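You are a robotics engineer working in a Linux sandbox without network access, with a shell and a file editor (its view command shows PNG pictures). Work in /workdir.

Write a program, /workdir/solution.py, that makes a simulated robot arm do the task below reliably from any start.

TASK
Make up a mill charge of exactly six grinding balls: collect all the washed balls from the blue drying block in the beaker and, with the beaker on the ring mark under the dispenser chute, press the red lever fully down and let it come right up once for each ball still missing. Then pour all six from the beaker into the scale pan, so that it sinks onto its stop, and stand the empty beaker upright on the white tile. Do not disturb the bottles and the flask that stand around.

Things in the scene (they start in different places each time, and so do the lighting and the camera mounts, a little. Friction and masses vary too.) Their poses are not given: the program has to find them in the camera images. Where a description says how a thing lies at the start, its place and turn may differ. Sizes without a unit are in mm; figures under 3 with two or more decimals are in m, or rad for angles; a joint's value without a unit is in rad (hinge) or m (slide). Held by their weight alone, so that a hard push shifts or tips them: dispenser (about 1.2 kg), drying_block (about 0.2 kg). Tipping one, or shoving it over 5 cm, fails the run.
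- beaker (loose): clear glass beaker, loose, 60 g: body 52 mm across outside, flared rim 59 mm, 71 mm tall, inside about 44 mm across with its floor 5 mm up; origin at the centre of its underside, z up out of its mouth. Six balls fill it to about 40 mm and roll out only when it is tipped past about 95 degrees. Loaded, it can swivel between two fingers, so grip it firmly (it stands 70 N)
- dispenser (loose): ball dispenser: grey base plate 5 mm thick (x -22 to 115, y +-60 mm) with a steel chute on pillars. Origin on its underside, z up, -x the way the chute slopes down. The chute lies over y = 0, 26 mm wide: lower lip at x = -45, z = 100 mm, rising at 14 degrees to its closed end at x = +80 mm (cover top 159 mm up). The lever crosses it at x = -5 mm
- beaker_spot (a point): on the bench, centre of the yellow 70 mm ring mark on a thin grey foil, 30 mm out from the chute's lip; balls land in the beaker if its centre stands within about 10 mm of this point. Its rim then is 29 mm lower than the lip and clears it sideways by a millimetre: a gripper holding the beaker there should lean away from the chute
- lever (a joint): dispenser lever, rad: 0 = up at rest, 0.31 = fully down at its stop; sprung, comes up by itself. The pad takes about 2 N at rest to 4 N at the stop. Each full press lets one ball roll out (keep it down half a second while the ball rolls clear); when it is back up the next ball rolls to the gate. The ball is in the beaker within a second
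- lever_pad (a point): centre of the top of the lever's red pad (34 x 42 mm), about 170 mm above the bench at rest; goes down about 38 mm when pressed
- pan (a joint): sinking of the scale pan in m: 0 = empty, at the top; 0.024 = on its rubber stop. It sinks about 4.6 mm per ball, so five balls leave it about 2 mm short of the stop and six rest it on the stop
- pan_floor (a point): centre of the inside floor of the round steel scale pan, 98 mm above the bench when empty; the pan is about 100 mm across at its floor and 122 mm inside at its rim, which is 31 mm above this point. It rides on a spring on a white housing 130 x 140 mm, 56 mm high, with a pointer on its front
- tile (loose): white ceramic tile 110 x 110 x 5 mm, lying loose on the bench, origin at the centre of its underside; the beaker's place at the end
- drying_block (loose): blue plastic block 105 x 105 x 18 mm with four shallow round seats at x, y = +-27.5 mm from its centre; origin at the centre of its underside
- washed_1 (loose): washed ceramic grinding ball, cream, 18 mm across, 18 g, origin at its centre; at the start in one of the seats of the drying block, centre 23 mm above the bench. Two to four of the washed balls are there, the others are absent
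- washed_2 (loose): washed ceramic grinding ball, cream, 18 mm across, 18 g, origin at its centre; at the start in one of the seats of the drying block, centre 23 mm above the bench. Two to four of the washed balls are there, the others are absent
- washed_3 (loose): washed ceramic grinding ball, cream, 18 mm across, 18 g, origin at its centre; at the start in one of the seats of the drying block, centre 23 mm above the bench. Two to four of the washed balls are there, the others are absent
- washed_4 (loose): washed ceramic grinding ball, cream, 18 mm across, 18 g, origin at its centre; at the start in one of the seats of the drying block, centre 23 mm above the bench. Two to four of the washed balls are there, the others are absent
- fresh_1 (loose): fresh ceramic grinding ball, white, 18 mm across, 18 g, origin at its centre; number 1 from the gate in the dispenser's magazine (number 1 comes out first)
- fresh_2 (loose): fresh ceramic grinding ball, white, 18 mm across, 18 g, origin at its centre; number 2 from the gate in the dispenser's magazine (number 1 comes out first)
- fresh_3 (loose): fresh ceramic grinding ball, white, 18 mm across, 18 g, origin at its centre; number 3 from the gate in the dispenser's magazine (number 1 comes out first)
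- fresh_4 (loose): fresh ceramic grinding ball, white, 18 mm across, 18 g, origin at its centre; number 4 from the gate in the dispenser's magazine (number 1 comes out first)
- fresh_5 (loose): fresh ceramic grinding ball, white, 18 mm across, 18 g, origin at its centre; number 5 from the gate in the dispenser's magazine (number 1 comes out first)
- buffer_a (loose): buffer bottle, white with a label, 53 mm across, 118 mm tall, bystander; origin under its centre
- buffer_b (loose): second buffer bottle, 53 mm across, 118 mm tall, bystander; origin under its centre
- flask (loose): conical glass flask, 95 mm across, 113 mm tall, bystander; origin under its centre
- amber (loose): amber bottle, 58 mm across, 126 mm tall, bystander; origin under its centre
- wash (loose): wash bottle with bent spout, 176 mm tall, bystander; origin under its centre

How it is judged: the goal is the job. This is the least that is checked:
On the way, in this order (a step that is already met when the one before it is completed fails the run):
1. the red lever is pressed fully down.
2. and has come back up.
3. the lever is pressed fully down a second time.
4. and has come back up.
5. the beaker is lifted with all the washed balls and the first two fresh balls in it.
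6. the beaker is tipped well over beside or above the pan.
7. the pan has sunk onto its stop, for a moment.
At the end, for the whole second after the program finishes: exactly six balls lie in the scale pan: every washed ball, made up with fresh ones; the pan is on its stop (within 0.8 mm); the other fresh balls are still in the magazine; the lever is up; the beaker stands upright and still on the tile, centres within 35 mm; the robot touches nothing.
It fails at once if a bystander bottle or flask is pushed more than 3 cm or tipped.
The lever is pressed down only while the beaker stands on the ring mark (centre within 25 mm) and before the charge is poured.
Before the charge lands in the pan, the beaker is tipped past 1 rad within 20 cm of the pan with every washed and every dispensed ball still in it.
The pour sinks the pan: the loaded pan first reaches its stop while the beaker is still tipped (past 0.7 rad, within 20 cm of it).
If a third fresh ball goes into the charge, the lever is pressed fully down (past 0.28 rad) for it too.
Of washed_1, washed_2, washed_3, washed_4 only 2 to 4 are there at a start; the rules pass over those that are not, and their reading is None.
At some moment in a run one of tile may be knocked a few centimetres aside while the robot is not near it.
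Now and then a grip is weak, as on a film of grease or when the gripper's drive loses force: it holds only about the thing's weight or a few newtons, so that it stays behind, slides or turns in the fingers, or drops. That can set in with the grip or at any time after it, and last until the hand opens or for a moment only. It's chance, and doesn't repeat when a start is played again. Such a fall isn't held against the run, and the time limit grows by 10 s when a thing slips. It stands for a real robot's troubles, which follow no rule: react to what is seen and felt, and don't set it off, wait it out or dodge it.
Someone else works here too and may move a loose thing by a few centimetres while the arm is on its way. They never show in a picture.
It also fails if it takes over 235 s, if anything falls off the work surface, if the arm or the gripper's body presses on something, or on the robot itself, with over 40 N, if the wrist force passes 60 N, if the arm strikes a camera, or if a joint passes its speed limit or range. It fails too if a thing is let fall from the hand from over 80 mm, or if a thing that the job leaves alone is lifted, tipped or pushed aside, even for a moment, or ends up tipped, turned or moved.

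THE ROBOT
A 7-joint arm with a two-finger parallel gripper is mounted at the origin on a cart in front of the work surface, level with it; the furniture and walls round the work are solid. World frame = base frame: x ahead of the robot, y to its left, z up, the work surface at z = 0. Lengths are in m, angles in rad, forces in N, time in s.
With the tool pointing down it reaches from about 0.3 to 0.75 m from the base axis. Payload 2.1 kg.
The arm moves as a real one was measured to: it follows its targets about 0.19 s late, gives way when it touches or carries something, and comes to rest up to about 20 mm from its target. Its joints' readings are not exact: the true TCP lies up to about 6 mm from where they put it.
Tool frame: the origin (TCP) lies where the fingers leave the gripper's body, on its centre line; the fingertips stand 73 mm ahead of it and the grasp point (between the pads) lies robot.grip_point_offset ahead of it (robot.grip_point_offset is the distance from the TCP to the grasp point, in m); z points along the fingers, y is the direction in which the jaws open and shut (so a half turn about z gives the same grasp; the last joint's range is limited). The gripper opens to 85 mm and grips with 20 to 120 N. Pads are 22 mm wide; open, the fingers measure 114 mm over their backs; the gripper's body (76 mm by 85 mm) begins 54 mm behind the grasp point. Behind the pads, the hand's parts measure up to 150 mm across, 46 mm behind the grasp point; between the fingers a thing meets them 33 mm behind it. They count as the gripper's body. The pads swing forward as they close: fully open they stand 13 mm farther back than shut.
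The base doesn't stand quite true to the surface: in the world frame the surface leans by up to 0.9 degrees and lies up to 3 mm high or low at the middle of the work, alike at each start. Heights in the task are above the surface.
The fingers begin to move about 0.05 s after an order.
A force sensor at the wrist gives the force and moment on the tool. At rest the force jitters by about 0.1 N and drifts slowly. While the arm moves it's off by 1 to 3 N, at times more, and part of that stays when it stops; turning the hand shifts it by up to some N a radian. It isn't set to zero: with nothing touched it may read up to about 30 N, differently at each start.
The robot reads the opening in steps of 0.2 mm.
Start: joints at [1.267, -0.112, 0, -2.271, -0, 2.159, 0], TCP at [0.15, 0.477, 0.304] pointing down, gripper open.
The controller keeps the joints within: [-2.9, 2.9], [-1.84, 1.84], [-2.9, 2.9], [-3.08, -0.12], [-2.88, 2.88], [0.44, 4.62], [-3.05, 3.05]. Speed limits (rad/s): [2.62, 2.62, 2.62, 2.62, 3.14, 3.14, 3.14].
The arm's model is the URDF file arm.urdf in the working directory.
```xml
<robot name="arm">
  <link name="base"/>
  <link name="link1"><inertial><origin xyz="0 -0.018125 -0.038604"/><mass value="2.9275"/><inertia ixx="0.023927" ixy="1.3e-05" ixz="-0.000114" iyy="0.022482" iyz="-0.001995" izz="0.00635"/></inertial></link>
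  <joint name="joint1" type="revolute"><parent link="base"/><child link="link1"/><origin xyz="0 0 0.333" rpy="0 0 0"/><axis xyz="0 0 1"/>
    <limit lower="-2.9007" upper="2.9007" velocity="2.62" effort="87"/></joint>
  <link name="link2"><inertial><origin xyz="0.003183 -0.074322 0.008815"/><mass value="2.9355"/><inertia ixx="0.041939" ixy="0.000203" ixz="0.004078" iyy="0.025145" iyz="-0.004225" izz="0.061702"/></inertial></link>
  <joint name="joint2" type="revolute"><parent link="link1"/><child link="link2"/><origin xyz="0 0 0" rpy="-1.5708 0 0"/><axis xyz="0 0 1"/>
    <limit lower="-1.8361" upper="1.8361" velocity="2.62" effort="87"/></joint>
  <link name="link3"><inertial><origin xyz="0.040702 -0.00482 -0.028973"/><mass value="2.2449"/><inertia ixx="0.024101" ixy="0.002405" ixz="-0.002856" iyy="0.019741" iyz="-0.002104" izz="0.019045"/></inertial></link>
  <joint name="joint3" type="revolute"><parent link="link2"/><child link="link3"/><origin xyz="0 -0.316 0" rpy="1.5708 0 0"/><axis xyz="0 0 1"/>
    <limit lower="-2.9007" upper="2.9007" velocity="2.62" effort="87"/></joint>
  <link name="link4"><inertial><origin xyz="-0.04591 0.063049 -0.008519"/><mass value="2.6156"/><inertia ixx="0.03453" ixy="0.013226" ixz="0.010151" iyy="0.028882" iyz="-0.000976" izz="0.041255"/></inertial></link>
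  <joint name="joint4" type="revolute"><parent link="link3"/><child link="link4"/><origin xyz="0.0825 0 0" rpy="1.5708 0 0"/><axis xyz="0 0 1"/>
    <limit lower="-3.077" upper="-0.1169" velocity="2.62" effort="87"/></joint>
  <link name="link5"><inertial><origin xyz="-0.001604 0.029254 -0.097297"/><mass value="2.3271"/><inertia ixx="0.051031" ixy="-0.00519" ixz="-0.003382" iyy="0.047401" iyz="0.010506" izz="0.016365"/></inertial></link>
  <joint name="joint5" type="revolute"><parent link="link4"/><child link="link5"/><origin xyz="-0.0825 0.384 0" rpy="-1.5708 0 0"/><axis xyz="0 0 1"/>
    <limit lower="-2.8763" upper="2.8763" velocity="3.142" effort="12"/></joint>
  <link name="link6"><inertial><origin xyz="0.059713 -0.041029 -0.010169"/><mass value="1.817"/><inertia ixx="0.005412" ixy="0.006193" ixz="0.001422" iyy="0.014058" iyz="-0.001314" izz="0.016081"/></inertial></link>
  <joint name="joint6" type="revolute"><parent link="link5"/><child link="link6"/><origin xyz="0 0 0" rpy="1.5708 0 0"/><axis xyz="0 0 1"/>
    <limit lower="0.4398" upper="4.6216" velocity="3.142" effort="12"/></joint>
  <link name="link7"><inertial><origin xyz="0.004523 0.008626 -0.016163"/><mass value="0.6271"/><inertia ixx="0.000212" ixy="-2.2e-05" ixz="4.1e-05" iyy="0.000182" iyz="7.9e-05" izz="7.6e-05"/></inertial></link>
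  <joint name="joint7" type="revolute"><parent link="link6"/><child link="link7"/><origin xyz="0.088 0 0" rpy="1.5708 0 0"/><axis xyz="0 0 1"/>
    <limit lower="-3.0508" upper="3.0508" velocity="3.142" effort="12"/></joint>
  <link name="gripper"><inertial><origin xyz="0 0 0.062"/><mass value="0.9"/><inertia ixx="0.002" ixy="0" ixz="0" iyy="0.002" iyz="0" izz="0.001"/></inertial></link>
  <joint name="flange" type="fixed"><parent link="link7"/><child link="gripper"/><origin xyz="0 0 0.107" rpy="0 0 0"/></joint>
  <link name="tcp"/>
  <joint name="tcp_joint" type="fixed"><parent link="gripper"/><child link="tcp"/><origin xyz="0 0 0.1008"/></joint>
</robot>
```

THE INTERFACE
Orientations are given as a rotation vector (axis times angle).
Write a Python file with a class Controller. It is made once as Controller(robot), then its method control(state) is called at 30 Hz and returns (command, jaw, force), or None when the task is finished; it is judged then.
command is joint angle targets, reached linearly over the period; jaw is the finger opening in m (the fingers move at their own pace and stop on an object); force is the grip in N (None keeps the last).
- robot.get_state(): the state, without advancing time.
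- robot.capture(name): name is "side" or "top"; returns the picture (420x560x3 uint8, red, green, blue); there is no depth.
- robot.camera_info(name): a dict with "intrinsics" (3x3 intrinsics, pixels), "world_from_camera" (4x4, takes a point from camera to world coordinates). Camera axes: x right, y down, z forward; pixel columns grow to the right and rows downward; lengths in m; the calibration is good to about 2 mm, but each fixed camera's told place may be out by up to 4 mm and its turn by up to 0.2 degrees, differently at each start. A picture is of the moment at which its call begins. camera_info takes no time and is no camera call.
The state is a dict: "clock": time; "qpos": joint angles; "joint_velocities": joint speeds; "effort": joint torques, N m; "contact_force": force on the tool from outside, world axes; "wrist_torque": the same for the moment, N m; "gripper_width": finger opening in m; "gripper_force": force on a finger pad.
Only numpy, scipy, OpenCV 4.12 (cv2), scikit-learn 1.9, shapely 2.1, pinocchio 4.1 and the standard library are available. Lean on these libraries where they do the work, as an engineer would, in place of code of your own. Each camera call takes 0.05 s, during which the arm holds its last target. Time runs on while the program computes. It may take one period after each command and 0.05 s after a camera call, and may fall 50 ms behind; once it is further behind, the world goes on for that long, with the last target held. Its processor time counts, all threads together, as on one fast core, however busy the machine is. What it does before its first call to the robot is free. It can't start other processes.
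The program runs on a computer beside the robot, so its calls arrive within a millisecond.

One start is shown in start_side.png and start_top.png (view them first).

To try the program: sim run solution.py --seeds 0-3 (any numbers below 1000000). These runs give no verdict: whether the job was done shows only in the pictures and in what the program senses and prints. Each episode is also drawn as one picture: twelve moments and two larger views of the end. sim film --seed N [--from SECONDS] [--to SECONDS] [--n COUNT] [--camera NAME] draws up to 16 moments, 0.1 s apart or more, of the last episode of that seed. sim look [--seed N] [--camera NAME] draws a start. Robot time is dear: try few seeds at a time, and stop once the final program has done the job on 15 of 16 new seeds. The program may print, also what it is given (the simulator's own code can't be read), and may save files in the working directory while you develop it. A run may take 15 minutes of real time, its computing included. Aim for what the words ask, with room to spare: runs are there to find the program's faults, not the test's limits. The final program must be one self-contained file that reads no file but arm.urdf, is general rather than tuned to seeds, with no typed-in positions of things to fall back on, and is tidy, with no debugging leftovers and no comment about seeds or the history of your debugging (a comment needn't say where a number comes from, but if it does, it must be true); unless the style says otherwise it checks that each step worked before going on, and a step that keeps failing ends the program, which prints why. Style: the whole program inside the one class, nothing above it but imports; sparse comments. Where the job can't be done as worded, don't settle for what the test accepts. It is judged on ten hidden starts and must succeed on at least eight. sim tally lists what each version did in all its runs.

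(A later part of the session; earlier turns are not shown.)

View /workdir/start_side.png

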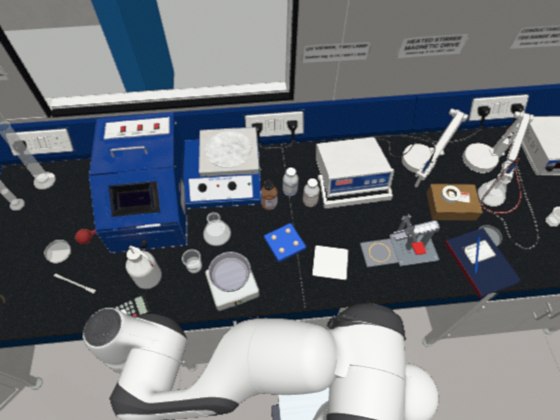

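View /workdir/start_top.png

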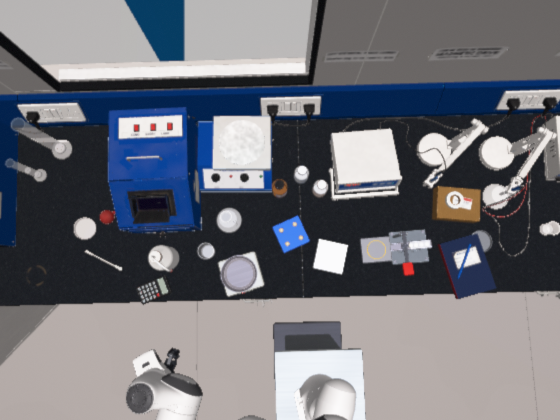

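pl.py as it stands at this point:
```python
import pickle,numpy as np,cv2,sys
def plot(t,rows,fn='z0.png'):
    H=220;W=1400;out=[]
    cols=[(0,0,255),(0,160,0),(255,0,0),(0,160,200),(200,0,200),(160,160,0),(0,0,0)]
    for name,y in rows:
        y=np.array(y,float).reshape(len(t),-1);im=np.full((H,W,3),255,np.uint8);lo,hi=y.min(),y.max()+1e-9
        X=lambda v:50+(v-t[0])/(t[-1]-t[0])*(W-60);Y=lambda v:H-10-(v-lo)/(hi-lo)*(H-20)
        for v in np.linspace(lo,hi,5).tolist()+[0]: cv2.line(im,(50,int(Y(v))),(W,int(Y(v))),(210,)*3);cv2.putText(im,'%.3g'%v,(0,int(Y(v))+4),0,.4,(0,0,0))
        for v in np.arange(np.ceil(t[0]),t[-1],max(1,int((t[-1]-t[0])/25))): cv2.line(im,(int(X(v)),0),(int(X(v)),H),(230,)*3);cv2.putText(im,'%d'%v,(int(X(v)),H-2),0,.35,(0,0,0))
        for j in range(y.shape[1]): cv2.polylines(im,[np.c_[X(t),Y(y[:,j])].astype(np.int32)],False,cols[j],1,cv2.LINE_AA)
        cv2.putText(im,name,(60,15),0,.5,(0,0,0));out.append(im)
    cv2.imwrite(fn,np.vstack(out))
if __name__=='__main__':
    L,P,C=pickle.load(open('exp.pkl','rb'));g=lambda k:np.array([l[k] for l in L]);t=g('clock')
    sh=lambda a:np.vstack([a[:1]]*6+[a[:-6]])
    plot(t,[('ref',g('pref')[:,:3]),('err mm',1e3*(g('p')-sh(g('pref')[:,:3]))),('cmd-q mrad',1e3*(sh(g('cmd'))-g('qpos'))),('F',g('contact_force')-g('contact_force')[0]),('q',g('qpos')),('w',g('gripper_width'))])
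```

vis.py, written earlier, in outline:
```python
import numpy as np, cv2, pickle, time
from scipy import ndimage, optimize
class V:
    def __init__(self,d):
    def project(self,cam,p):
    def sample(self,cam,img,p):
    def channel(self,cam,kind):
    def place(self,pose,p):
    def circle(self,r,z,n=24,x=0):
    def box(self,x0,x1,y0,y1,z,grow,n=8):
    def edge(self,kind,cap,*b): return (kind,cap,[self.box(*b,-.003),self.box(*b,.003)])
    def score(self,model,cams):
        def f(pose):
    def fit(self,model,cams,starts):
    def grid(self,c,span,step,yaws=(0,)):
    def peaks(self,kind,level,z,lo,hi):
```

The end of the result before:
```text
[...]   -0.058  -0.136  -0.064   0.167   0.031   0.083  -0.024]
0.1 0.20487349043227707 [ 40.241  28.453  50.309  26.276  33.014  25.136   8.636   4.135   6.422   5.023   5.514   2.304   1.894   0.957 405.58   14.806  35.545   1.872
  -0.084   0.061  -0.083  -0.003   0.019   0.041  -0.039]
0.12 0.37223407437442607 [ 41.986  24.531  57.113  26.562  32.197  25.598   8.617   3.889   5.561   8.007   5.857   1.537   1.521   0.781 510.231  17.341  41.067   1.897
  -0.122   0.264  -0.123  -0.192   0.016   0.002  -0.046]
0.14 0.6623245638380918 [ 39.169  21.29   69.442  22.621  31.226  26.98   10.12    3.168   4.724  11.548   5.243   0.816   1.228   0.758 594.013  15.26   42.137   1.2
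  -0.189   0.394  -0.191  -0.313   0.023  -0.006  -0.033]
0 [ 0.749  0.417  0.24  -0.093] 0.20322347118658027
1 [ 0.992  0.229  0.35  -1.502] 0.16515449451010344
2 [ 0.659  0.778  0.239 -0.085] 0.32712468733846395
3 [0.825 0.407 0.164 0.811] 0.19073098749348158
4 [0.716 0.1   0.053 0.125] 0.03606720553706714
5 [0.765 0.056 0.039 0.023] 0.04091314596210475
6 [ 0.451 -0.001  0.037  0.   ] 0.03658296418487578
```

```bash
cd /workdir; cat > core.py <<'E'
import cv2
import numpy as np
import pinocchio as pin
from scipy import ndimage, signal, spatial


class Controller:
    DT = 1 / 30
    DELAY = 3
    JOINT_K = np.diag([40., 30, 50, 25, 35, 25, 10])
    JOINT_D = np.diag([4., 6, 5, 5, 3, 2, 1])
    HAND_K = np.diag([400., 400, 400, 15, 15, 15])
    HAND_D = np.diag([37., 37, 37, 2, 2, 2])
    FRICTION = np.array([.75, 1., .66, .8, .72, .76, .45])
    KI=2.5; KICK=.5; E0=.002

    def __init__(self, robot):
        self.robot = robot
        self.model = pin.buildModelFromUrdf('arm.urdf')
        self.data = self.model.createData()
        self.tcp = self.model.getFrameId('tcp')
        self.flange = self.model.getFrameId('flange')
        self.state = robot.get_state()
        self.reach = robot.grip_point_offset
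        self.q = self.state['qpos'].copy()
        self.pose = np.r_[self.hand(self.q)[0], self.q[0] - self.q[6], 0]
        self.trail = [self.q] * (self.DELAY + 1)
        self.load = np.zeros(7)
        self.touching = False
        self.jaw, self.force = .085, 40
        self.script = self.job()

    def control(self, state):
        self.state = state
        try:
            next(self.script)
        except StopIteration:
            return None
        return self.servo(), self.jaw, self.force

    def servo(self):
        past = self.trail
        v = (self.q - past[-1]) / self.DT
        a = (self.q - 2 * past[-1] + past[-2]) / self.DT ** 2
        error = past[-self.DELAY] - self.state['qpos']
        self.trail = past[1:] + [self.q]
        J = pin.computeFrameJacobian(self.model, self.data, self.q, self.flange, pin.LOCAL_WORLD_ALIGNED)
        K = self.JOINT_K + J.T @ self.HAND_K @ J
        D = self.JOINT_D + J.T @ self.HAND_D @ J
        drive = v / .004
        if not self.touching:
            self.load = np.clip(self.load + self.KI * self.DT * K @ np.clip(error, -.01, .01), -4, 4)
            drive = drive + self.KICK*np.tanh(error / self.E0)
        torque = D @ v + pin.crba(self.model, self.data, self.q) @ np.clip(a, -4, 4) + self.FRICTION * np.clip(drive, -1, 1) + self.load
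        return self.q + np.linalg.solve(K, torque)

    def hand(self, q):
        pin.framesForwardKinematics(self.model, self.data, q)
        frame = self.data.oMf[self.tcp]
        return frame.translation + self.reach * frame.rotation[:, 2], frame.rotation.copy()

    def turn(self, pose):
        return pin.rpy.rpyToMatrix(np.pi, -pose[4], pose[3])

    def ik(self, pose, q):
        R = self.turn(pose)
        p = pose[:3] - self.reach * R[:, 2]
        for _ in range(12):
            J = pin.computeFrameJacobian(self.model, self.data, q, self.tcp, pin.LOCAL_WORLD_ALIGNED)
            frame = pin.updateFramePlacement(self.model, self.data, self.tcp)
            error = np.r_[p - frame.translation, pin.log3(R @ frame.rotation.T)]
            if np.abs(error).max() < 2e-5:
                return q
            J[:, 2] = 0
            q = q + J.T @ np.linalg.solve(J @ J.T + 1e-6 * np.eye(6), error)
        return None

    def plan(self, waypoints):
        poses, qs = [self.pose], [self.q]
        for goal in waypoints:
            gap = goal - poses[-1]
            n = 1 + int(max(np.linalg.norm(gap[:3]) / .02, np.abs(gap[3:]).max() / .08))
            for pose in np.linspace(poses[-1], goal, n + 1)[1:]:
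                q = self.ik(pose, qs[-1])
                if q is None or np.abs(q - qs[-1]).max() > .45 or (q < self.model.lowerPositionLimit + .1).any() or (q > self.model.upperPositionLimit - .1).any():
                    return None
                poses.append(pose)
                qs.append(q)
        return np.c_[poses, qs]

    def move(self, *waypoints, speed=.35, spin=1.4, until=None):
        path = self.plan([np.array(w, float) for w in waypoints])
        if path is None:
            raise RuntimeError('the arm cannot reach %s' % np.round(waypoints[-1], 3))
        step = np.diff(path, axis=0)
        times = np.r_[0, np.cumsum(np.maximum(np.linalg.norm(step[:, :3], axis=1) / speed, np.abs(step[:, 3:]).max(1) / spin) + 1e-6)]
        window = signal.windows.hann(int(np.clip(speed * 60, 8, 20)))[1:-1]
        ticks = np.arange(1 - len(window), times[-1] / self.DT + len(window)) * self.DT
        for row in np.array([np.convolve(np.interp(ticks, times, c), window / window.sum(), 'valid') for c in path.T]).T:
            self.pose, self.q = row[:5], row[5:]
            yield
            if until and until():
                return True
        return False

    def wait(self, seconds):
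        for _ in range(round(seconds / self.DT)):
            yield
E
cat > fake.py <<'E'
import numpy as np,pinocchio as pin
from core import Controller as C
from pl import plot
class R:
    grip_point_offset=.0539
    def __init__(s):
        s.m=pin.buildModelFromUrdf('arm.urdf');s.d=s.m.createData();s.f=s.m.getFrameId('flange');s.q=np.array([1.267,-.112,0,-2.271,0,2.159,0]);s.v=np.zeros(7);s.c=[s.q]*4;s.t=0
    def get_state(s): return dict(qpos=s.q.copy(),clock=s.t)
    def step(s,c,fs):
        s.c=s.c[1:]+[c];J=pin.computeFrameJacobian(s.m,s.d,s.q,s.f,pin.LOCAL_WORLD_ALIGNED);K=C.JOINT_K+J.T@C.HAND_K@J;D=C.JOINT_D+J.T@C.HAND_D@J
        M=pin.crba(s.m,s.d,s.q)+np.diag([.24,.3,.24,.17,.05,.04,.04]);h=1/300;A=M+h*D+h*np.diag([.4,.3,.6,.4,.1,.05,0]);F=C.FRICTION*fs
        for k in range(10):
            cc=s.c[0]+(s.c[1]-s.c[0])*(k+.5)/10
            b=M@s.v+h*(K@(cc-s.q)+np.array([0,1.5,0,-.8,0,0,0]));v=s.v
            for it in range(4):
                for j in range(7):
                    r=b[j]-A[j]@v+A[j,j]*v[j];v[j]=np.sign(r)*max(abs(r)-h*F[j],0)/A[j,j]
            s.q=s.q+h*v
        s.t+=1/30
class T(C):
    def job(s):
        for g,sp in [([.45,.35,.15,-.6,.5],.35),([.45,.35,.05,-.6,.5],.08),([.45,.35,.2,-.6,.5],.3),([.5,-.15,.15,-1.57,.5],.35),([.5,-.16,.06,-1.57,.5],.15),([.5,-.17,.06,-1.57,.5],.05),([.5,-.17,.04,-1.57,.5],.015),([.6,0,.08,0,0],.35),([.6,0,.04,0,0],.025),([.37,-.25,.2,0,0],.35),([.37,-.25,.14,0,0],.04)]:
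            yield from s.move(g,speed=sp); yield from s.wait(.3); s.mark.append(s.err); yield from s.wait(.5);s.mark2.append(s.err)
def run(fs,**k):
    r=R();c=T(r);c.__dict__.update(k);c.mark=[];c.mark2=[];E=[];t=[]
    while 1:
        c.err=1e3*(c.hand(r.q)[0]-c.hand(c.trail[-3])[0]);E.append(c.err);t.append(r.t);o=c.control(r.get_state())
        if o is None:break
        r.step(o[0],fs)
    n=lambda a:np.linalg.norm(a,axis=1);print(fs,k,'rms %.2f max %.1f | .3s %.2f %.2f | .8s %.2f %.2f'%(n(E).mean(),n(E).max(),n(c.mark).mean(),n(c.mark).max(),n(c.mark2).mean(),n(c.mark2).max()));return t,E
rows=[]
for k in [dict(KI=1.5,KICK=.5),dict(KI=2.5,KICK=0),dict(KI=2.5,KICK=.5),dict(KI=1.5,KICK=.8,E0=.003),dict(KI=1,KICK=.8,E0=.002)]:
    for fs in(.75,1,1.3):
        t,E=run(fs,**k)
        if fs==1: rows.append((str(k),E))
plot(np.array(t),rows)
E
python fake.py
```

```text
0.75 {'KI': 1.5, 'KICK': 0.5} rms 1.91 max 8.9 | .3s 1.40 2.84 | .8s 0.86 1.44
1 {'KI': 1.5, 'KICK': 0.5} rms 2.01 max 8.1 | .3s 2.07 4.13 | .8s 1.25 1.89
1.3 {'KI': 1.5, 'KICK': 0.5} rms 2.48 max 8.2 | .3s 2.12 4.91 | .8s 1.79 4.11
0.75 {'KI': 2.5, 'KICK': 0} rms 2.31 max 9.9 | .3s 2.20 4.75 | .8s 0.99 1.87
1 {'KI': 2.5, 'KICK': 0} rms 2.80 max 10.1 | .3s 2.87 5.60 | .8s 1.88 3.92
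1.3 {'KI': 2.5, 'KICK': 0} rms 3.22 max 12.8 | .3s 2.82 5.38 | .8s 2.16 4.75
0.75 {'KI': 2.5, 'KICK': 0.5} rms 2.00 max 9.2 | .3s 1.44 4.32 | .8s 1.15 2.20
1 {'KI': 2.5, 'KICK': 0.5} rms 2.13 max 8.9 | .3s 2.13 4.17 | .8s 1.14 1.92
1.3 {'KI': 2.5, 'KICK': 0.5} rms 2.84 max 10.3 | .3s 2.64 5.60 | .8s 1.86 3.42
0.75 {'KI': 1.5, 'KICK': 0.8, 'E0': 0.003} rms 1.92 max 8.6 | .3s 1.22 3.45 | .8s 1.12 2.05
1 {'KI': 1.5, 'KICK': 0.8, 'E0': 0.003} rms 1.81 max 8.0 | .3s 1.62 2.86 | .8s 1.10 1.79
1.3 {'KI': 1.5, 'KICK': 0.8, 'E0': 0.003} rms 2.33 max 8.9 | .3s 1.85 4.46 | .8s 1.53 2.55
0.75 {'KI': 1, 'KICK': 0.8, 'E0': 0.002} rms 1.91 max 8.3 | .3s 1.08 2.78 | .8s 0.96 1.92
1 {'KI': 1, 'KICK': 0.8, 'E0': 0.002} rms 1.73 max 7.2 | .3s 1.57 2.63 | .8s 1.03 1.65
1.3 {'KI': 1, 'KICK': 0.8, 'E0': 0.002} rms 2.25 max 8.0 | .3s 1.69 4.52 | .8s 1.48 3.61
```

```bash
cd /workdir; sed -i 's/KI=2.5; KICK=.5; E0=.002/KI=1.5; KICK=.8; E0=.0025/' core.py; cat > exph.py <<'E'
    def control(s,st):
        import pickle
        s.state=st
        if not hasattr(s,'log'): s.log=[];s.pics=[];s.C={n:s.robot.camera_info(n) for n in('top','side')}
        try: next(s.script)
        except (StopIteration,RuntimeError) as e:
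            print(e);pickle.dump((s.log,s.pics,s.C),open('exp.pkl','wb')); return None
        c=s.servo();s.log.append(dict(st,ref=s.q.copy(),cmd=c,p=s.hand(st['qpos'])[0],pref=s.pose.copy()))
        return c,s.jaw,s.force
    def snap(s): s.pics.append((s.state['qpos'].copy(),s.state['gripper_width'],{n:s.robot.capture(n) for n in s.C}))
    def guard(s,d,v,F):
        f0=s.state['contact_force'][2]
        hit=yield from s.move(s.pose-[0,0,d,0,0],speed=v,until=lambda:s.state['contact_force'][2]-f0>F)
        print('touch',hit,round(s.state['clock'],1),s.hand(s.state['qpos'])[0].round(4))
E
cat core.py exph.py > e3.py; cat >> e3.py <<'E'
    def job(s):
        s.snap(); s.jaw=.085
        bx,by=.487,.405
        yield from s.move([bx,by,.25,-.4,.5],[bx,by,.11,-.4,.5]); yield from s.wait(.5); s.snap()
        yield from s.guard(.063,.05,4); yield from s.wait(.5); s.snap()
        s.jaw=0; s.force=55; yield from s.wait(1.2); print('w',s.state['gripper_width'],s.state['gripper_force']); s.snap()
        y=-1.73; rx,ry=.469+.012,-.302+.074
        yield from s.move([bx,by,.24,-.4,.5],[rx+.002,ry+.012,.24,y,.5],[rx+.002,ry+.012,.065,y,.5]);yield from s.wait(.3)
        yield from s.move([rx,ry,.058,y,.5],speed=.05); yield from s.wait(.5);s.snap()
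        yield from s.guard(.03,.015,3); s.touching=True; yield from s.move(s.pose+[0,0,.002,0,0]); s.jaw=.085; yield from s.wait(.7);s.touching=False
        yield from s.move([rx+.01,ry+.06,.15,y,.5],speed=.15); s.snap(); s.jaw=0; s.force=120
        px,py=.469-.0745,-.302+.0234
        yield from s.move([px,py+.06,.24,y+1.57,0],[px,py,.21,y+1.57,0]);yield from s.wait(.5); s.snap()
        yield from s.guard(.08,.03,8); s.touching=True; yield from s.wait(1); s.touching=False
        yield from s.move([px,py,.23,y+1.57,0],speed=.1);yield from s.wait(.5); s.snap()
        yield from s.move([.551,-.115,.22,0,0],[.551,-.115,.055,0,0]);yield from s.wait(.3)
        yield from s.guard(.03,.015,5); s.touching=True
        yield from s.move(s.pose+[.03,0,0,0,0],speed=.02);yield from s.wait(.5);print(s.hand(s.state['qpos'])[0]);s.touching=False
        yield from s.move(s.pose+[0,0,.1,0,0],[.515,.071,.12,0,0],[.515,.071,.04,0,0]);yield from s.wait(.3)
        yield from s.guard(.03,.015,4); s.touching=True
        yield from s.move(s.pose+[-.03,0,0,0,0],speed=.02);yield from s.wait(.5);print(s.hand(s.state['qpos'])[0]);s.touching=False
        s.jaw=.04
        yield from s.move(s.pose+[0,0,.2,0,0],[.65,.05,.24,-1.57,1.1]);yield from s.wait(.5); s.snap()
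        yield from s.move([.65,.1,.24,-1.57,-1.1]);yield from s.wait(.5); s.snap()
        yield from s.move([.42,-.08,.24,-1.57,-1.1]);yield from s.wait(.5); s.snap()
        yield from s.move([.42,-.08,.24,-1.57,1.1]);yield from s.wait(.5); s.snap()
E
sim run e3.py --seeds 2; cat > pl2.py <<'E'
from pl import *
L,P,C=pickle.load(open('exp.pkl','rb'));g=lambda k:np.array([l[k] for l in L]);t=g('clock')
sh=lambda a:np.vstack([a[:1]]*3+[a[:-3]])
plot(t,[('ref',g('pref')[:,:3]),('err mm',np.clip(1e3*(g('p')-sh(g('pref')[:,:3])),-10,10)),('F',g('contact_force')-g('contact_force')[0]),('q',g('qpos')),('w',np.c_[1e3*g('gripper_width'),g('gripper_force')])])
ims=[p[2]['top'][205:300,(140 if 0<i<4 else 270):][:,:150] for i,p in enumerate(P)]
ims+=[P[-1][2]['side'][205:300,290:440]]*3
cv2.imwrite('z1.png',cv2.resize(np.vstack([np.hstack(ims[k:k+3]) for k in range(0,len(P)+1,3)])[...,::-1],None,fx=3.2,fy=3.2,interpolation=cv2.INTER_CUBIC))
E
python pl2.py; cp exp.pkl exp3.pkl
```

View /workdir/z0.png

View /workdir/z1.png

```text
seed 2: ran (46.2 s)
  peaks (forces smoothed over 0.04 s; joint_speed as a share of its limit): {'wrist_N': 12.47, 'joint_speed': 0.53}; upsets: ['beaker was moved 19 mm at 1.8 s', 'tile knocked at 39.5 s']
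  printed:
    touch False 4.4 [0.4866 0.4048 0.0469]
    w 0.043844999999999995 54.80129182962955
    touch True 12.3 [ 0.4812 -0.2274  0.0438]
    touch True 20.0 [ 0.3959 -0.2802  0.1553]
    touch True 25.9 [ 0.5509 -0.1151  0.0392]
    [ 0.57726372 -0.1161157   0.03942771]
    touch True 31.3 [0.5147 0.0706 0.0266]
    [0.48739796 0.06988721 0.02668699]
seed 2 drawn, picture: /workdir/pics/film_52_2.png
1 run
```

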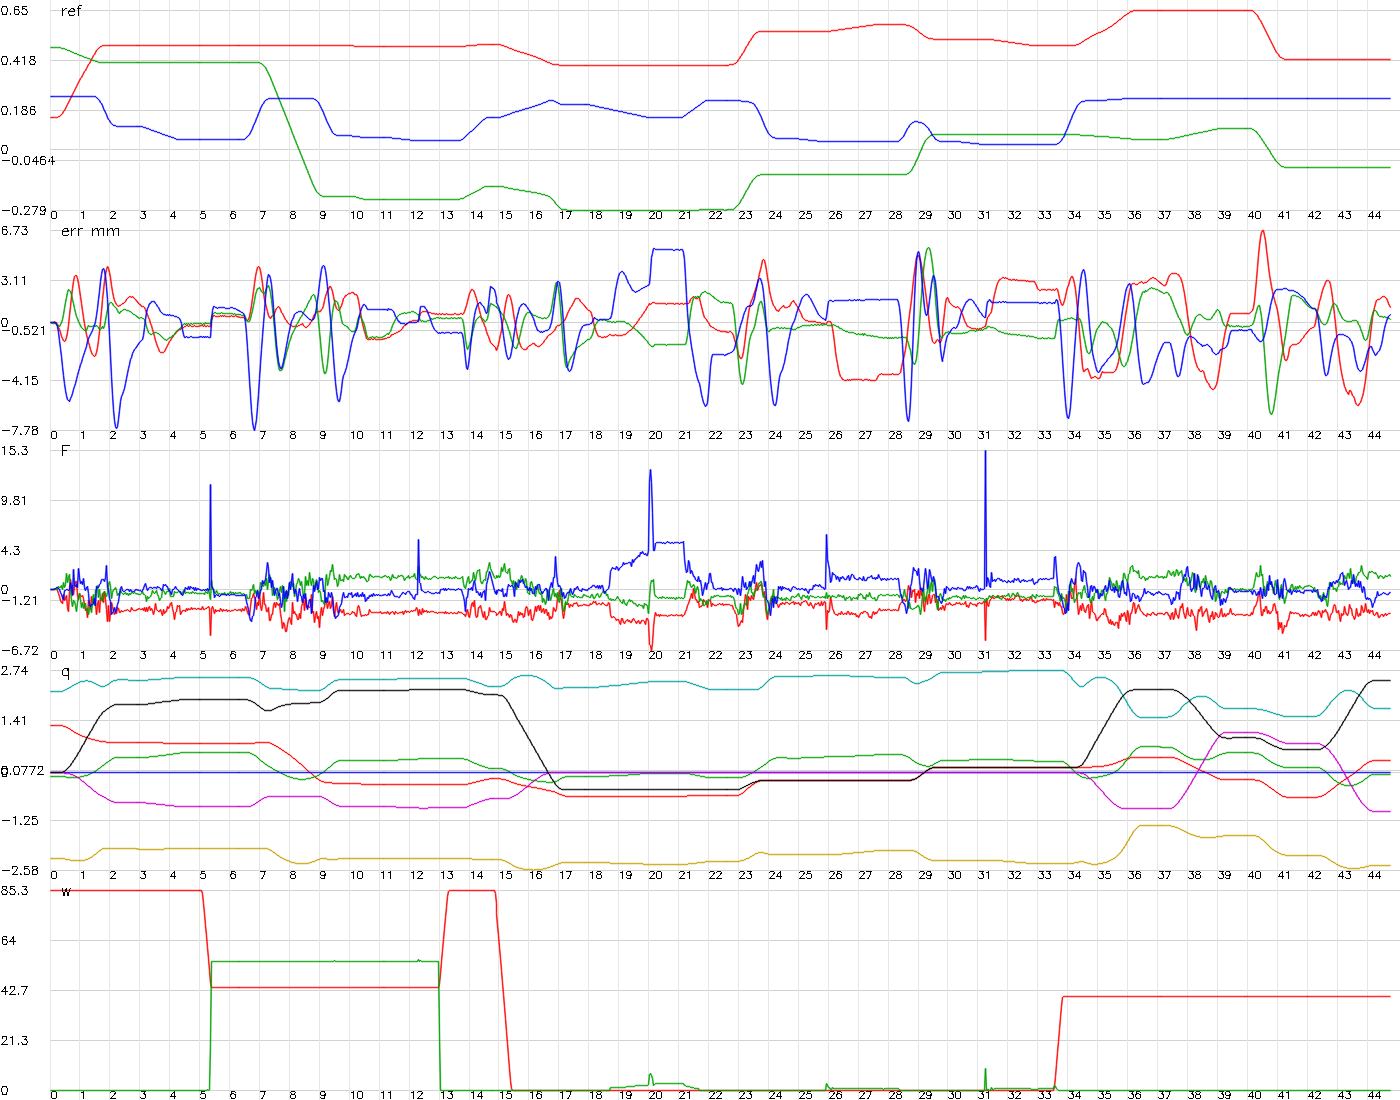

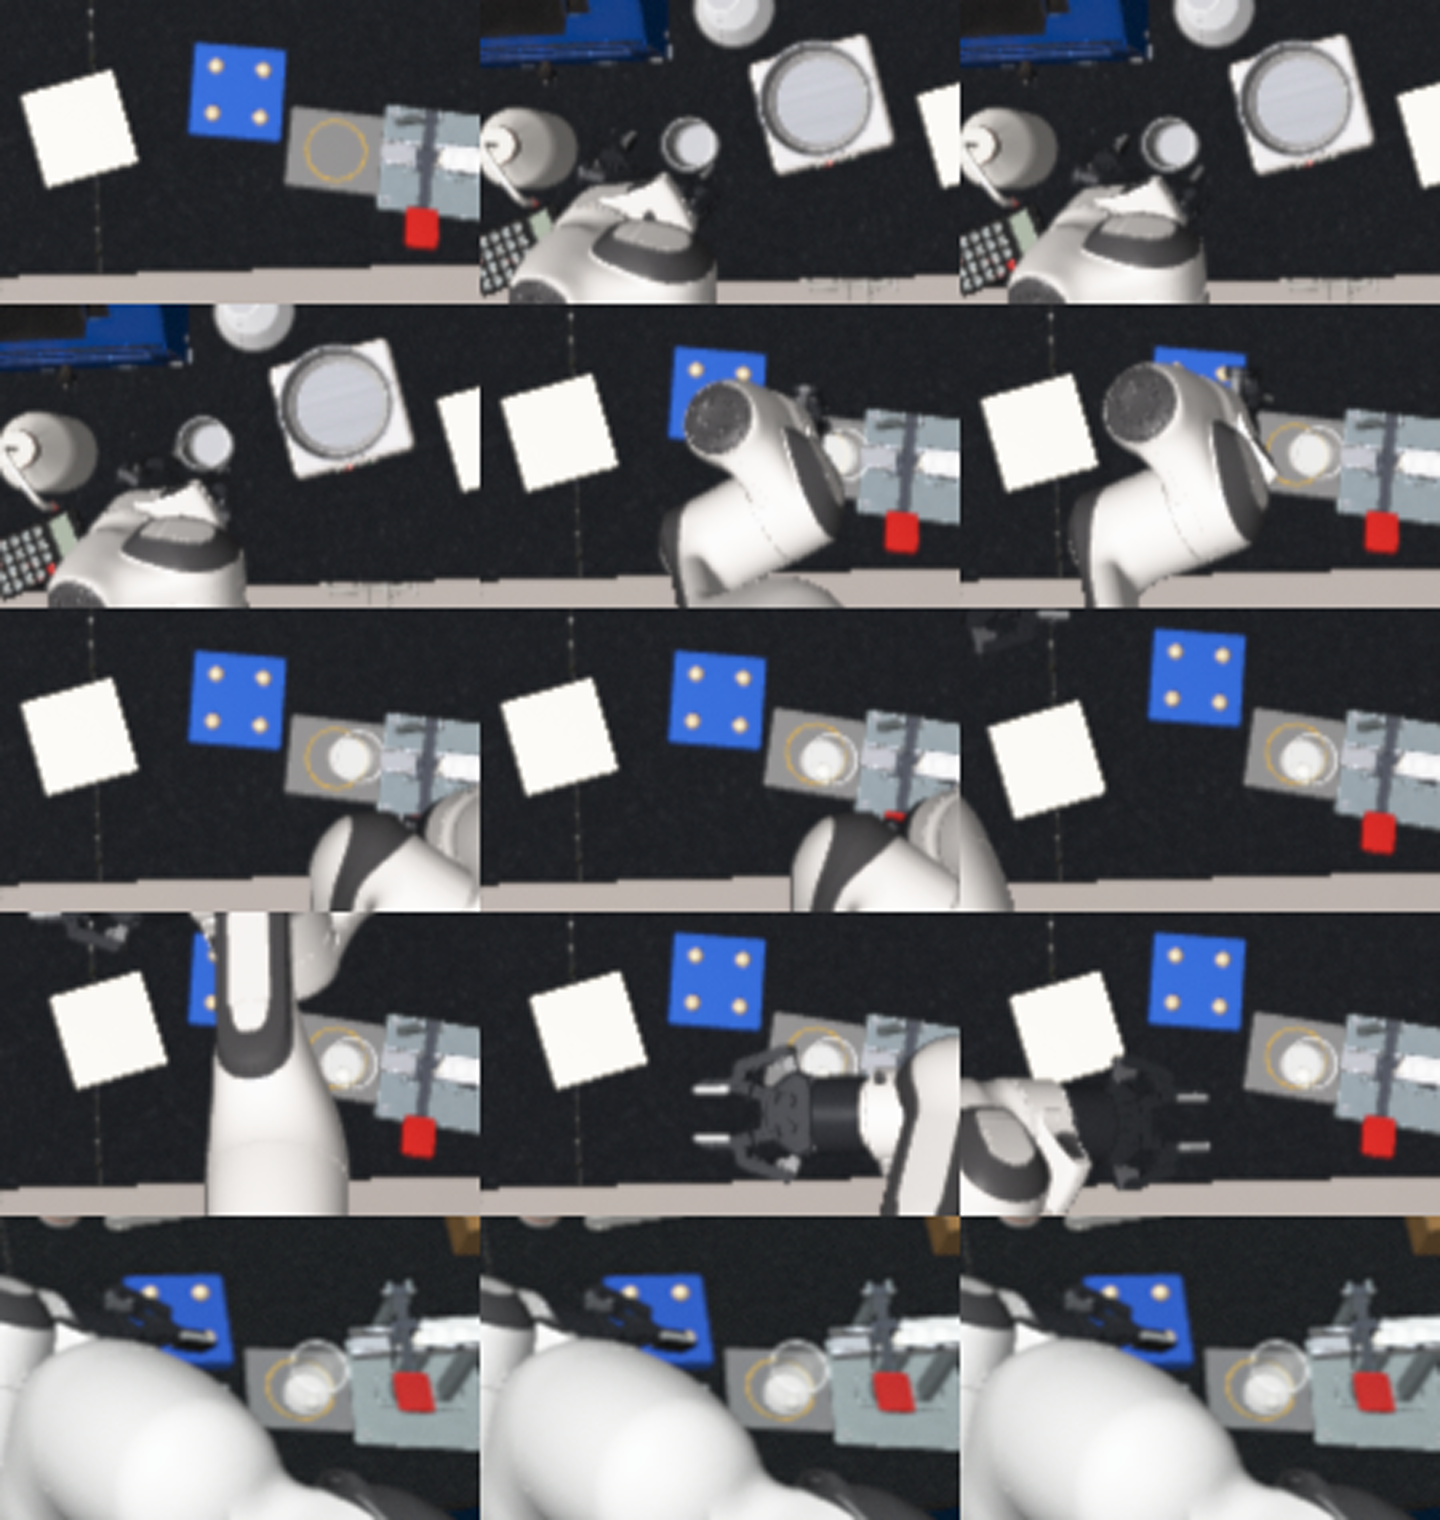

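```bash
cd /workdir; cat > m2.py <<'E'
from vis import *
import core
R=pickle.load(open('R.pkl','rb'));np.set_printoptions(precision=4,suppress=True,linewidth=170)
prof={}
for i in range(16):
    v=V(pickle.load(open(f'dat/s{i}.pkl','rb')));v.all()
    for c in('top','side'):
        for k,zs,rs in(('beaker',(.003,.071),np.arange(.016,.036,.001)),('pan',(.098,.129),np.arange(.04,.072,.002))):
            if R[i][k][0][1]>.55: continue
            p,_=v.fit(v.M[k],[c],v.grid(R[i][k][0],.008,.002))
            for z in zs: prof.setdefault((k,c,z),[]).append([v.sample(c,v.channel(c,'grey'),v.place(p,v.circle(r,z))).mean() for r in rs])
for k in prof:print(k,np.mean(prof[k],0).round().astype(int))
L,P,C=pickle.load(open('exp3.pkl','rb'))
class Rb:
    grip_point_offset=.0539
    def get_state(s): return L[0]
core.Controller.job=lambda s:None;c=core.Controller(Rb());ims=[]
for j,(q,w,im) in enumerate(P):
    v.cams={n:C[n]['intrinsics']@np.linalg.inv(C[n]['world_from_camera'])[:3] for n in C};v.img={n:im[n].astype(np.float32) for n in C}
    if j in(0,6,7,8,11):
        print(j,v.fit(v.M['disp'],['top'],v.grid([.469,-.302,-1.73],.01,.002,(-.05,0,.05))),v.fit(v.M['beaker'],['top'],v.grid([.48,-.23,0],.04,.002)),v.fit(v.M['beaker'],['side'],v.grid([.48,-.23,0],.04,.002)))
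        X,Y=np.meshgrid(np.arange(-.12,.12,.0007),np.arange(.03,-.03,-.0007));pts=np.c_[X.ravel(),Y.ravel(),.11+.25*(X.ravel()+.045)]
        ims.append(np.hstack([np.stack([v.sample(n,v.img[n][...,k],v.place(np.array([.469,-.302,-1.73]),pts)).reshape(X.shape) for k in(2,1,0)],-1) for n in C]))
    if j>=8:
        p,Rm=c.hand(q);up=np.sign(Rm[2,0]);t=lambda y,z:np.array([p+Rm@[up*.011,s*(w/2+.0035+a),b-.002] for s in(-1,1) for a in y for b in z])
        zz=np.linspace(-.014,.014,5)
        m=[('grey',100,[t([0],zz),t([.006],zz)]),('grey',100,[t([0],zz),t([-.006],zz)]),('grey',100,[t([0],[.016]),t([0],[.022])]),('grey',100,[t([0],[-.016]),t([0],[-.022])])]
        print(j,p,Rm[:,2],[v.fit(mm,['top'],v.grid([0,0,0],.012,.001)) for mm in(m,m[:3])])
cv2.imwrite('z0.png',cv2.resize(np.vstack(ims),None,fx=2,fy=2))
E
python m2.py
```

View /workdir/z0.png

```text
('beaker', 'top', 0.003) [211 210 208 204 197 188 175 160 144 128 113 100  89  82  76  72  69  67  65  64]
('beaker', 'top', 0.071) [173 167 162 156 152 149 147 146 149 152 154 153 146 134 118 101  84  70  59  51]
('pan', 'top', 0.098) [201 200 198 192 184 177 171 158 143 136 145 165 183 189 179 161]
('pan', 'top', 0.129) [200 197 194 188 182 174 164 148 134 133 150 172 183 178 164 148]
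('beaker', 'side', 0.003) [183 181 178 174 169 162 152 140 127 115 103  93  85  79  74  71  67  65  62  60]
('beaker', 'side', 0.071) [124 123 122 121 121 122 124 128 134 140 145 147 145 137 126 113 100  89  79  73]
('pan', 'side', 0.098) [185 185 183 178 171 164 161 161 165 168 170 172 173 173 170 165]
('pan', 'side', 0.129) [177 173 168 162 157 152 148 145 143 144 147 146 139 131 126 125]
0 (array([ 0.4685, -0.304 , -1.74  ]), np.float32(0.58992285)) (array([ 0.4655, -0.1925,  0.    ]), np.float32(0.17601483)) (array([ 0.508 , -0.1935,  0.    ]), np.float32(0.14560033))
6 (array([ 0.469 , -0.3055, -1.715 ]), np.float32(0.3167963)) (array([ 0.48  , -0.2445,  0.    ]), np.float32(0.43911067)) (array([ 0.4805, -0.237 ,  0.    ]), np.float32(0.35614958))
7 (array([ 0.472 , -0.3055, -1.755 ]), np.float32(0.37044644)) (array([ 0.477, -0.235,  0.   ]), np.float32(0.4825451)) (array([ 0.4775, -0.229 ,  0.    ]), np.float32(0.33648017))
8 (array([ 0.471 , -0.3045, -1.775 ]), np.float32(0.5330754)) (array([ 0.4775, -0.235 ,  0.    ]), np.float32(0.4794887)) (array([ 0.4775, -0.2285,  0.    ]), np.float32(0.47865546))
8 [0.653  0.0523 0.2377] [-0.0008 -0.8895 -0.4569] [(array([-0.0005,  0.006 ,  0.    ]), np.float32(0.6013019)), (array([-0.0005,  0.006 ,  0.    ]), np.float32(0.6257892))]
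9 [0.6507 0.0998 0.2395] [-0.0006  0.8919 -0.4523] [(array([0.008 , 0.0005, 0.    ]), np.float32(0.7610142)), (array([0.008, 0.   , 0.   ]), np.float32(0.7706122))]
10 [ 0.4191 -0.0786  0.2416] [-0.001   0.8887 -0.4585] [(array([0.009 , 0.0005, 0.    ]), np.float32(0.83184254)), (array([ 0.009 , -0.0005,  0.    ]), np.float32(0.8482952))]
11 (array([ 0.471 , -0.3045, -1.775 ]), np.float32(0.5377819)) (array([ 0.477, -0.235,  0.   ]), np.float32(0.48130503)) (array([ 0.4775, -0.2285,  0.    ]), np.float32(0.47536))
11 [ 0.4209 -0.0798  0.2407] [-0.0011 -0.8915 -0.4531] [(array([-0.0015,  0.006 ,  0.    ]), np.float32(0.6057356)), (array([-0.0015,  0.006 ,  0.    ]), np.float32(0.6190739))]
[ WARN:0@11.263] global loadsave.cpp:1063 imwrite_ Unsupported depth image for selected encoder is fallbacked to CV_8U.
```

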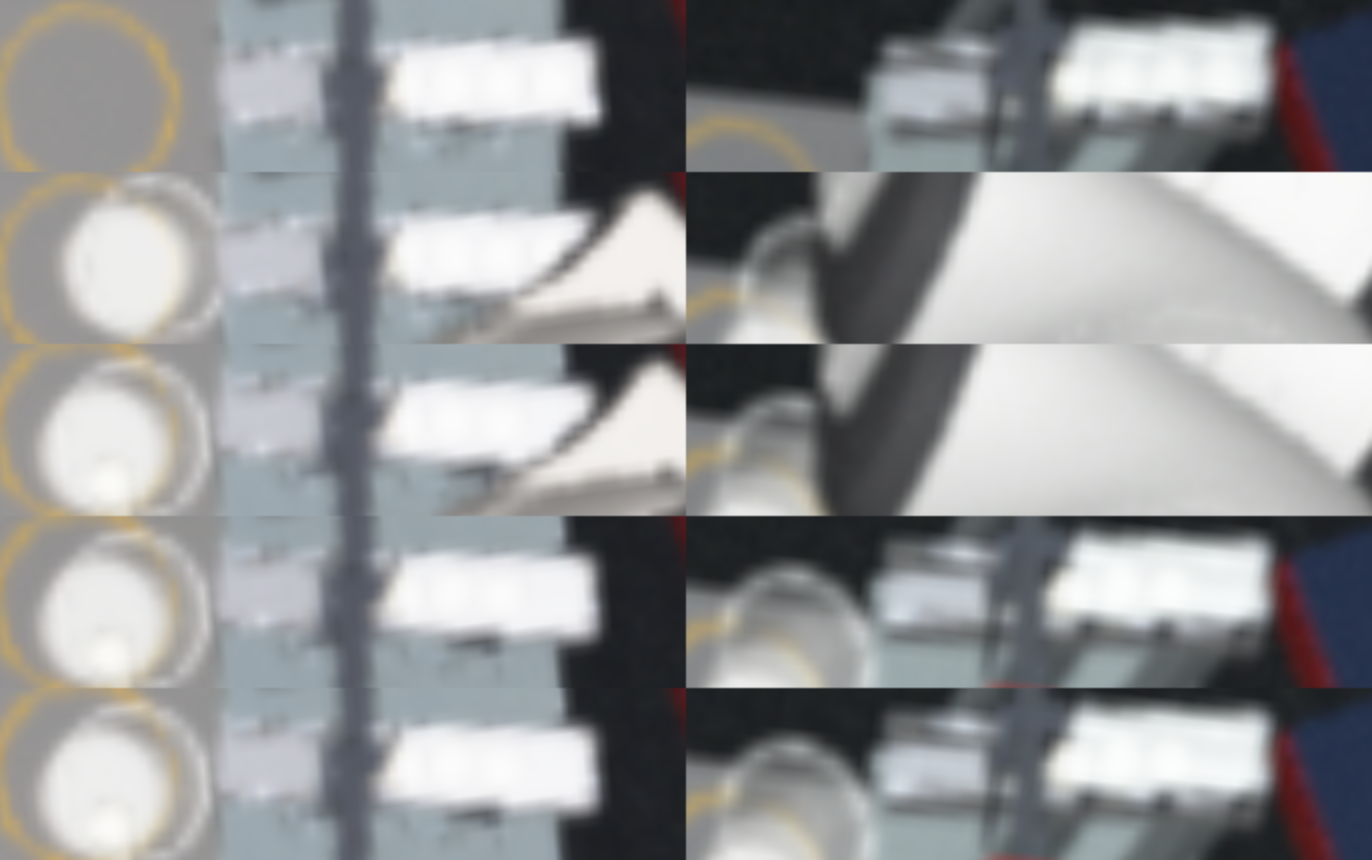

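```bash
cd /workdir; cat core.py exph.py > e4.py; cat >> e4.py <<'E'
    def job(s):
        s.snap(); s.jaw=.04
        C=s.C['top'];P=C['intrinsics']@np.linalg.inv(C['world_from_camera'])[:3];im=ndimage.maximum_filter(s.pics[0][2]['top'].max(2),21)
        G=np.array([[x,y,.25,1] for x in np.arange(.36,.7,.01) for y in np.arange(-.35,.45,.01)]);u=G@P.T;u=(u[:,:2]/u[:,2:]).astype(int);G=G[im[u[:,1],u[:,0]]<95]
        def at(x,y): return G[np.argmin(np.hypot(G[:,0]-x,G[:,1]-y)),:3]
        for xy,os in(((.42,.36),[(-.8,1.1),(-.8,-1.1),(.6,-1.1)]),((.65,.15),[(-1.4,-1.1),(-1.4,1.1),(0,1.1)]),((.5,-.05),[(1.5,1.1),(1.5,-1.1),(1.5,-.65),(-1.5,.65),(-1.5,1.1),(-1.5,-1.1)])):
            for o in os:
                g=np.r_[at(*xy),o];w=[np.r_[s.pose[:4],0],np.r_[g[:4],0],g] if abs(g[3]-s.pose[3])>.3 else [g]
                if s.plan(w) is None: print('skip',g); continue
                yield from s.move(*w,spin=1.9); yield from s.wait(.3); s.snap()
E
for i in 2 3 8; do sim run e4.py --seeds $i; cp exp.pkl cal$i.pkl; done
cat > m3.py <<'E'
from vis import *
import core,pinocchio as pin
np.set_printoptions(precision=1,suppress=True,linewidth=170)
v=V(pickle.load(open('dat/s0.pkl','rb')))
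for sd in(2,3,8):
  L,P,C=pickle.load(open(f'cal{sd}.pkl','rb'))
  class Rb:
    grip_point_offset=.0539
    def get_state(s): return L[0]
  core.Controller.job=lambda s:None;c=core.Controller(Rb());A=[];b=[];ims=[]
  for j,(q,w,im) in enumerate(P[1:]):
    v.cams={n:C[n]['intrinsics']@np.linalg.inv(C[n]['world_from_camera'])[:3] for n in C};v.img={n:im[n].astype(np.float32) for n in C}
    p,Rm=c.hand(q);up=np.sign(Rm[2,0]);t=lambda y,z:np.array([p+Rm@[up*.011,s*(w/2+.0035+a),b-.002] for s in(-1,1) for a in y for b in z])
    zz=np.linspace(-.014,.014,5)
    m=[('grey',100,[t([0],zz),t([.006],zz)]),('grey',100,[t([0],zz),t([-.006],zz)]),('grey',100,[t([0],[.016]),t([0],[.022])]),('grey',100,[t([0],[-.016]),t([0],[-.022])])]
    (d,s),(d2,s2)=[v.fit(m,[n],v.grid([0,0,0],.014,.001)) for n in C]
    print(p*1e3,Rm[:,2],d[:2]*1e3,'%.2f'%s,d2[:2]*1e3,'%.2f'%s2)
    J=pin.computeFrameJacobian(c.model,c.data,q,c.tcp,pin.LOCAL_WORLD_ALIGNED);J=J[:3]+np.cross(J[3:].T,.0539*Rm[:,2]).T
    for k,(n,dd,ss) in enumerate((('top',d,s),('side',d2,s2))):
      if ss>.4:
        r=p-C[n]['world_from_camera'][:3,3];S=np.c_[np.eye(2),-r[:2]/r[2]];E=np.zeros((2,4));E[:,2*k:2*k+2]=np.eye(2)
        A.append(np.c_[S@J,E,S@Rm]);b.append(dd[:2]*1e3)
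  A=np.vstack(A);b=np.hstack(b)
  for nm,sg in(('cam+tool',[1e-3]*7+[5]*4+[3]*3),('joints',[10]*7+[5]*4+[1e-3,1e-3,3]),('all',[10]*7+[5]*4+[3]*3)):
    x=np.linalg.lstsq(np.vstack([A,np.diag(.7/np.array(sg))]),np.r_[b,np.zeros(14)])[0];print(nm,x,'res %.2f'%np.std(A@x-b))
  print(A@x-b)
E
python m3.py
```

```text
seed 2: ran (30.07 s)
  peaks (forces smoothed over 0.04 s; joint_speed as a share of its limit): {'wrist_N': 3.44, 'joint_speed': 0.66}
  printed:
    skip [ 0.42  0.36  0.25  0.6  -1.1 ]
seed 2 drawn, picture: /workdir/pics/film_53_2.png
1 run
seed 3: ran (30.0 s)
  peaks (forces smoothed over 0.04 s; joint_speed as a share of its limit): {'wrist_N': 3.46, 'joint_speed': 0.66}; upsets: ['beaker was moved 25 mm at 1.3 s']
  printed:
    skip [ 0.42  0.37  0.25  0.6  -1.1 ]
seed 3 drawn, picture: /workdir/pics/film_54_3.png
1 run
seed 8: ran (30.1 s)
  peaks (forces smoothed over 0.04 s; joint_speed as a share of its limit): {'wrist_N': 3.44, 'joint_speed': 0.66}; upsets: ['tile knocked at 22.9 s']
  printed:
    skip [ 0.42  0.39  0.25  0.6  -1.1 ]
seed 8 drawn, picture: /workdir/pics/film_55_8.png
1 run
[421.3 361.5 250.3] [ 0.6 -0.6 -0.5] [-1.5 -0. ] 0.65 [-6.  4.] 0.55
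[421.4 360.8 250. ] [-0.6  0.6 -0.5] [8. 4.] 0.71 [8.  8.5] 0.68
[650.7 150.6 249.9] [-0.2  0.9 -0.5] [8.  1.5] 0.75 [7.5 7. ] 0.65
[650.4 149.4 249.9] [ 0.1 -0.9 -0.5] [-1.5  4.5] 0.63 [-6.5 11. ] 0.44
[650.9 150.3 250.5] [ 0.9 -0.  -0.5] [-1.  1.] 0.69 [-4.5  6.5] 0.45
[452.  -51.  250.2] [ 0.1  0.9 -0.5] [ 8.5 -0. ] 0.82 [9.  5.5] 0.64
[451.2 -49.9 250.8] [-0.1 -0.9 -0.5] [-0.5  6. ] 0.63 [-2.5 13.5] 0.26
[446.9 -49.4 250. ] [-0.  -0.6 -0.8] [1. 8.] 0.37 [ 1.5 13.5] 0.13
[450.4 -52.  250.5] [ 0.  -0.6 -0.8] [0.5 7.5] 0.34 [-11.5 -17.5] 0.14
[452.  -50.1 250.9] [ 0.1 -0.9 -0.5] [-1.  6.] 0.60 [-4.  12.5] 0.32
[451.4 -51.1 249. ] [-0.1  0.9 -0.5] [9.  0.5] 0.80 [9.  6.5] 0.68
cam+tool [ 0.   0.   0.  -0.   0.  -0.  -0.   5.   2.2  4.5  7.1 -5.9  1.8 -2.5] res 3.25
joints [ 0.9  7.4 -1.6 -2.6 24.4  6.1  0.   4.3  1.2  4.4  6.3 -0.   0.  -2.2] res 0.29
all [ 0.7  7.4 -1.4 -2.6 24.1  5.8 -0.   4.4  1.3  4.5  6.4 -0.2  0.1 -2.2] res 0.29
[-0.2 -0.5  0.3  0.8 -0.2 -0.2 -0.3  0.3 -0.2 -0.1  0.  -0.4  0.1  0.3 -0.1 -0.3 -0.1 -0.1  0.   0.   0.3  0.1 -0.2 -0.2 -0.   0.1  0.  -0.3  0.1  0.6  0.2 -0.3]
[421.2 371.6 249.9] [ 0.6 -0.6 -0.5] [-5.5 -4.5] 0.62 [-9. -2.] 0.59
[421.2 370.9 250.1] [-0.6  0.6 -0.5] [ 4.5 -1.5] 0.70 [5.  1.5] 0.73
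[640.9 150.4 250. ] [-0.2  0.9 -0.5] [ 4.5 -4. ] 0.68 [ 5.5 -2. ] 0.55
[640.5 149.5 250. ] [ 0.1 -0.9 -0.5] [-4.5 -1. ] 0.68 [-9.5  1.5] 0.51
[640.8 150.2 250.5] [ 0.9 -0.  -0.5] [-5.5 -4. ] 0.67 [-6.5 -2. ] 0.47
[522.1 -30.6 250.4] [ 0.1  0.9 -0.5] [ 4.5 -5. ] 0.67 [ 5.5 -3.5] 0.59
[521.1 -30.3 250.6] [-0.1 -0.9 -0.5] [-4.   0.5] 0.67 [-7.  4.] 0.44
[516.8 -29.  250.3] [-0.  -0.6 -0.8] [-2.5  1.5] 0.48 [ 9. 21.] 0.12
[520.5 -32.3 250.2] [ 0.  -0.6 -0.8] [-1.5  1.5] 0.46 [14.  3.] 0.12
[521.7 -30.3 250.8] [ 0.1 -0.9 -0.5] [-4.5  0.5] 0.66 [-7.5  3. ] 0.48
[521.6 -30.7 249.5] [-0.1  0.9 -0.5] [ 6.  -4.5] 0.70 [ 6. -2.] 0.66
cam+tool [-0.   0.   0.  -0.   0.  -0.  -0.  -0.2 -2.4 -1.9 -0.4 -2.4  0.3 -3.3] res 3.61
joints [-3.6  5.9  2.6 -0.8 23.4  8.8  0.  -0.5 -3.9  0.2 -1.8 -0.  -0.  -1.5] res 0.37
all [-3.5  6.4  2.6 -0.5 23.4  8.2  0.  -0.4 -4.   0.3 -1.9 -0.1 -0.1 -1.6] res 0.37
[ 0.3 -0.3  0.4 -0.5 -0.4  0.6  0.  -0.3  0.1 -0.1  0.1 -0.  -0.1  0.1  0.3  0.4  0.9  0.2 -0.4  0.7  0.1 -0.5 -0.1  0.1 -0.1  0.3 -0.4 -0.3  0.4  0.  -0.6 -0.1  0.2
 -0.  -0.1  0.4 -0.8 -0.1  0.1 -0.5]
[421.3 391.6 249.8] [ 0.6 -0.6 -0.5] [-6. -4.] 0.68 [-8.5 -4. ] 0.63
[420.9 390.9 250.2] [-0.6  0.6 -0.5] [3.  0.5] 0.72 [4.  0.5] 0.72
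[641.  150.6 250. ] [-0.2  0.9 -0.5] [ 4.  -2.5] 0.70 [ 5. -3.] 0.51
[640.5 149.5 250. ] [ 0.1 -0.9 -0.5] [-5.   0.5] 0.66 [-9.5  2. ] 0.47
[640.8 150.1 250.6] [ 0.9 -0.  -0.5] [-6. -3.] 0.70 [-7. -3.] 0.43
[502.1 -81.  249.9] [ 0.1  0.9 -0.5] [ 4. -4.] 0.72 [ 5.5 -4. ] 0.63
[500.8 -80.3 250.8] [-0.1 -0.9 -0.5] [-5.   2.5] 0.67 [-7.5  3.5] 0.36
[497.3 -78.8 250.3] [-0.  -0.6 -0.8] [-3.   3.5] 0.44 [-17.5  13. ] 0.10
[499.4 -82.2 249.4] [ 0.  -0.6 -0.8] [-3.   3.5] 0.45 [2. 3.] 0.12
[501.6 -80.5 251.2] [ 0.1 -0.9 -0.5] [-5.5  1.5] 0.68 [-8.  2.] 0.44
[501.8 -81.4 249. ] [-0.1  0.9 -0.5] [ 5. -3.] 0.70 [ 5.5 -2.5] 0.68
cam+tool [-0.   0.   0.  -0.   0.  -0.   0.  -0.4 -0.8 -0.1 -1.7 -3.9  1.4 -2.8] res 3.39
joints [ 0.4  2.8 -1.6 -3.7 24.5  7.7 -0.  -0.5 -2.4 -0.  -2.5  0.   0.  -1.8] res 0.34
all [ 0.4  2.8 -1.6 -3.7 24.5  7.7  0.  -0.5 -2.4 -0.  -2.5  0.   0.  -1.8] res 0.33
[ 0.  -0.  -0.3  0.1  0.3 -0.2  0.3 -0.3 -0.1  0.1 -0.   0.4 -0.5  0.3  0.6 -0.7  0.5  0.2 -0.3  0.5  0.3  0.3 -0.2  0.1 -0.1 -0.1  0.1 -0.3 -0.1 -0.7 -0.   0.4 -0.2
  0.6 -0.4  0.1  0.1 -0.6]
```

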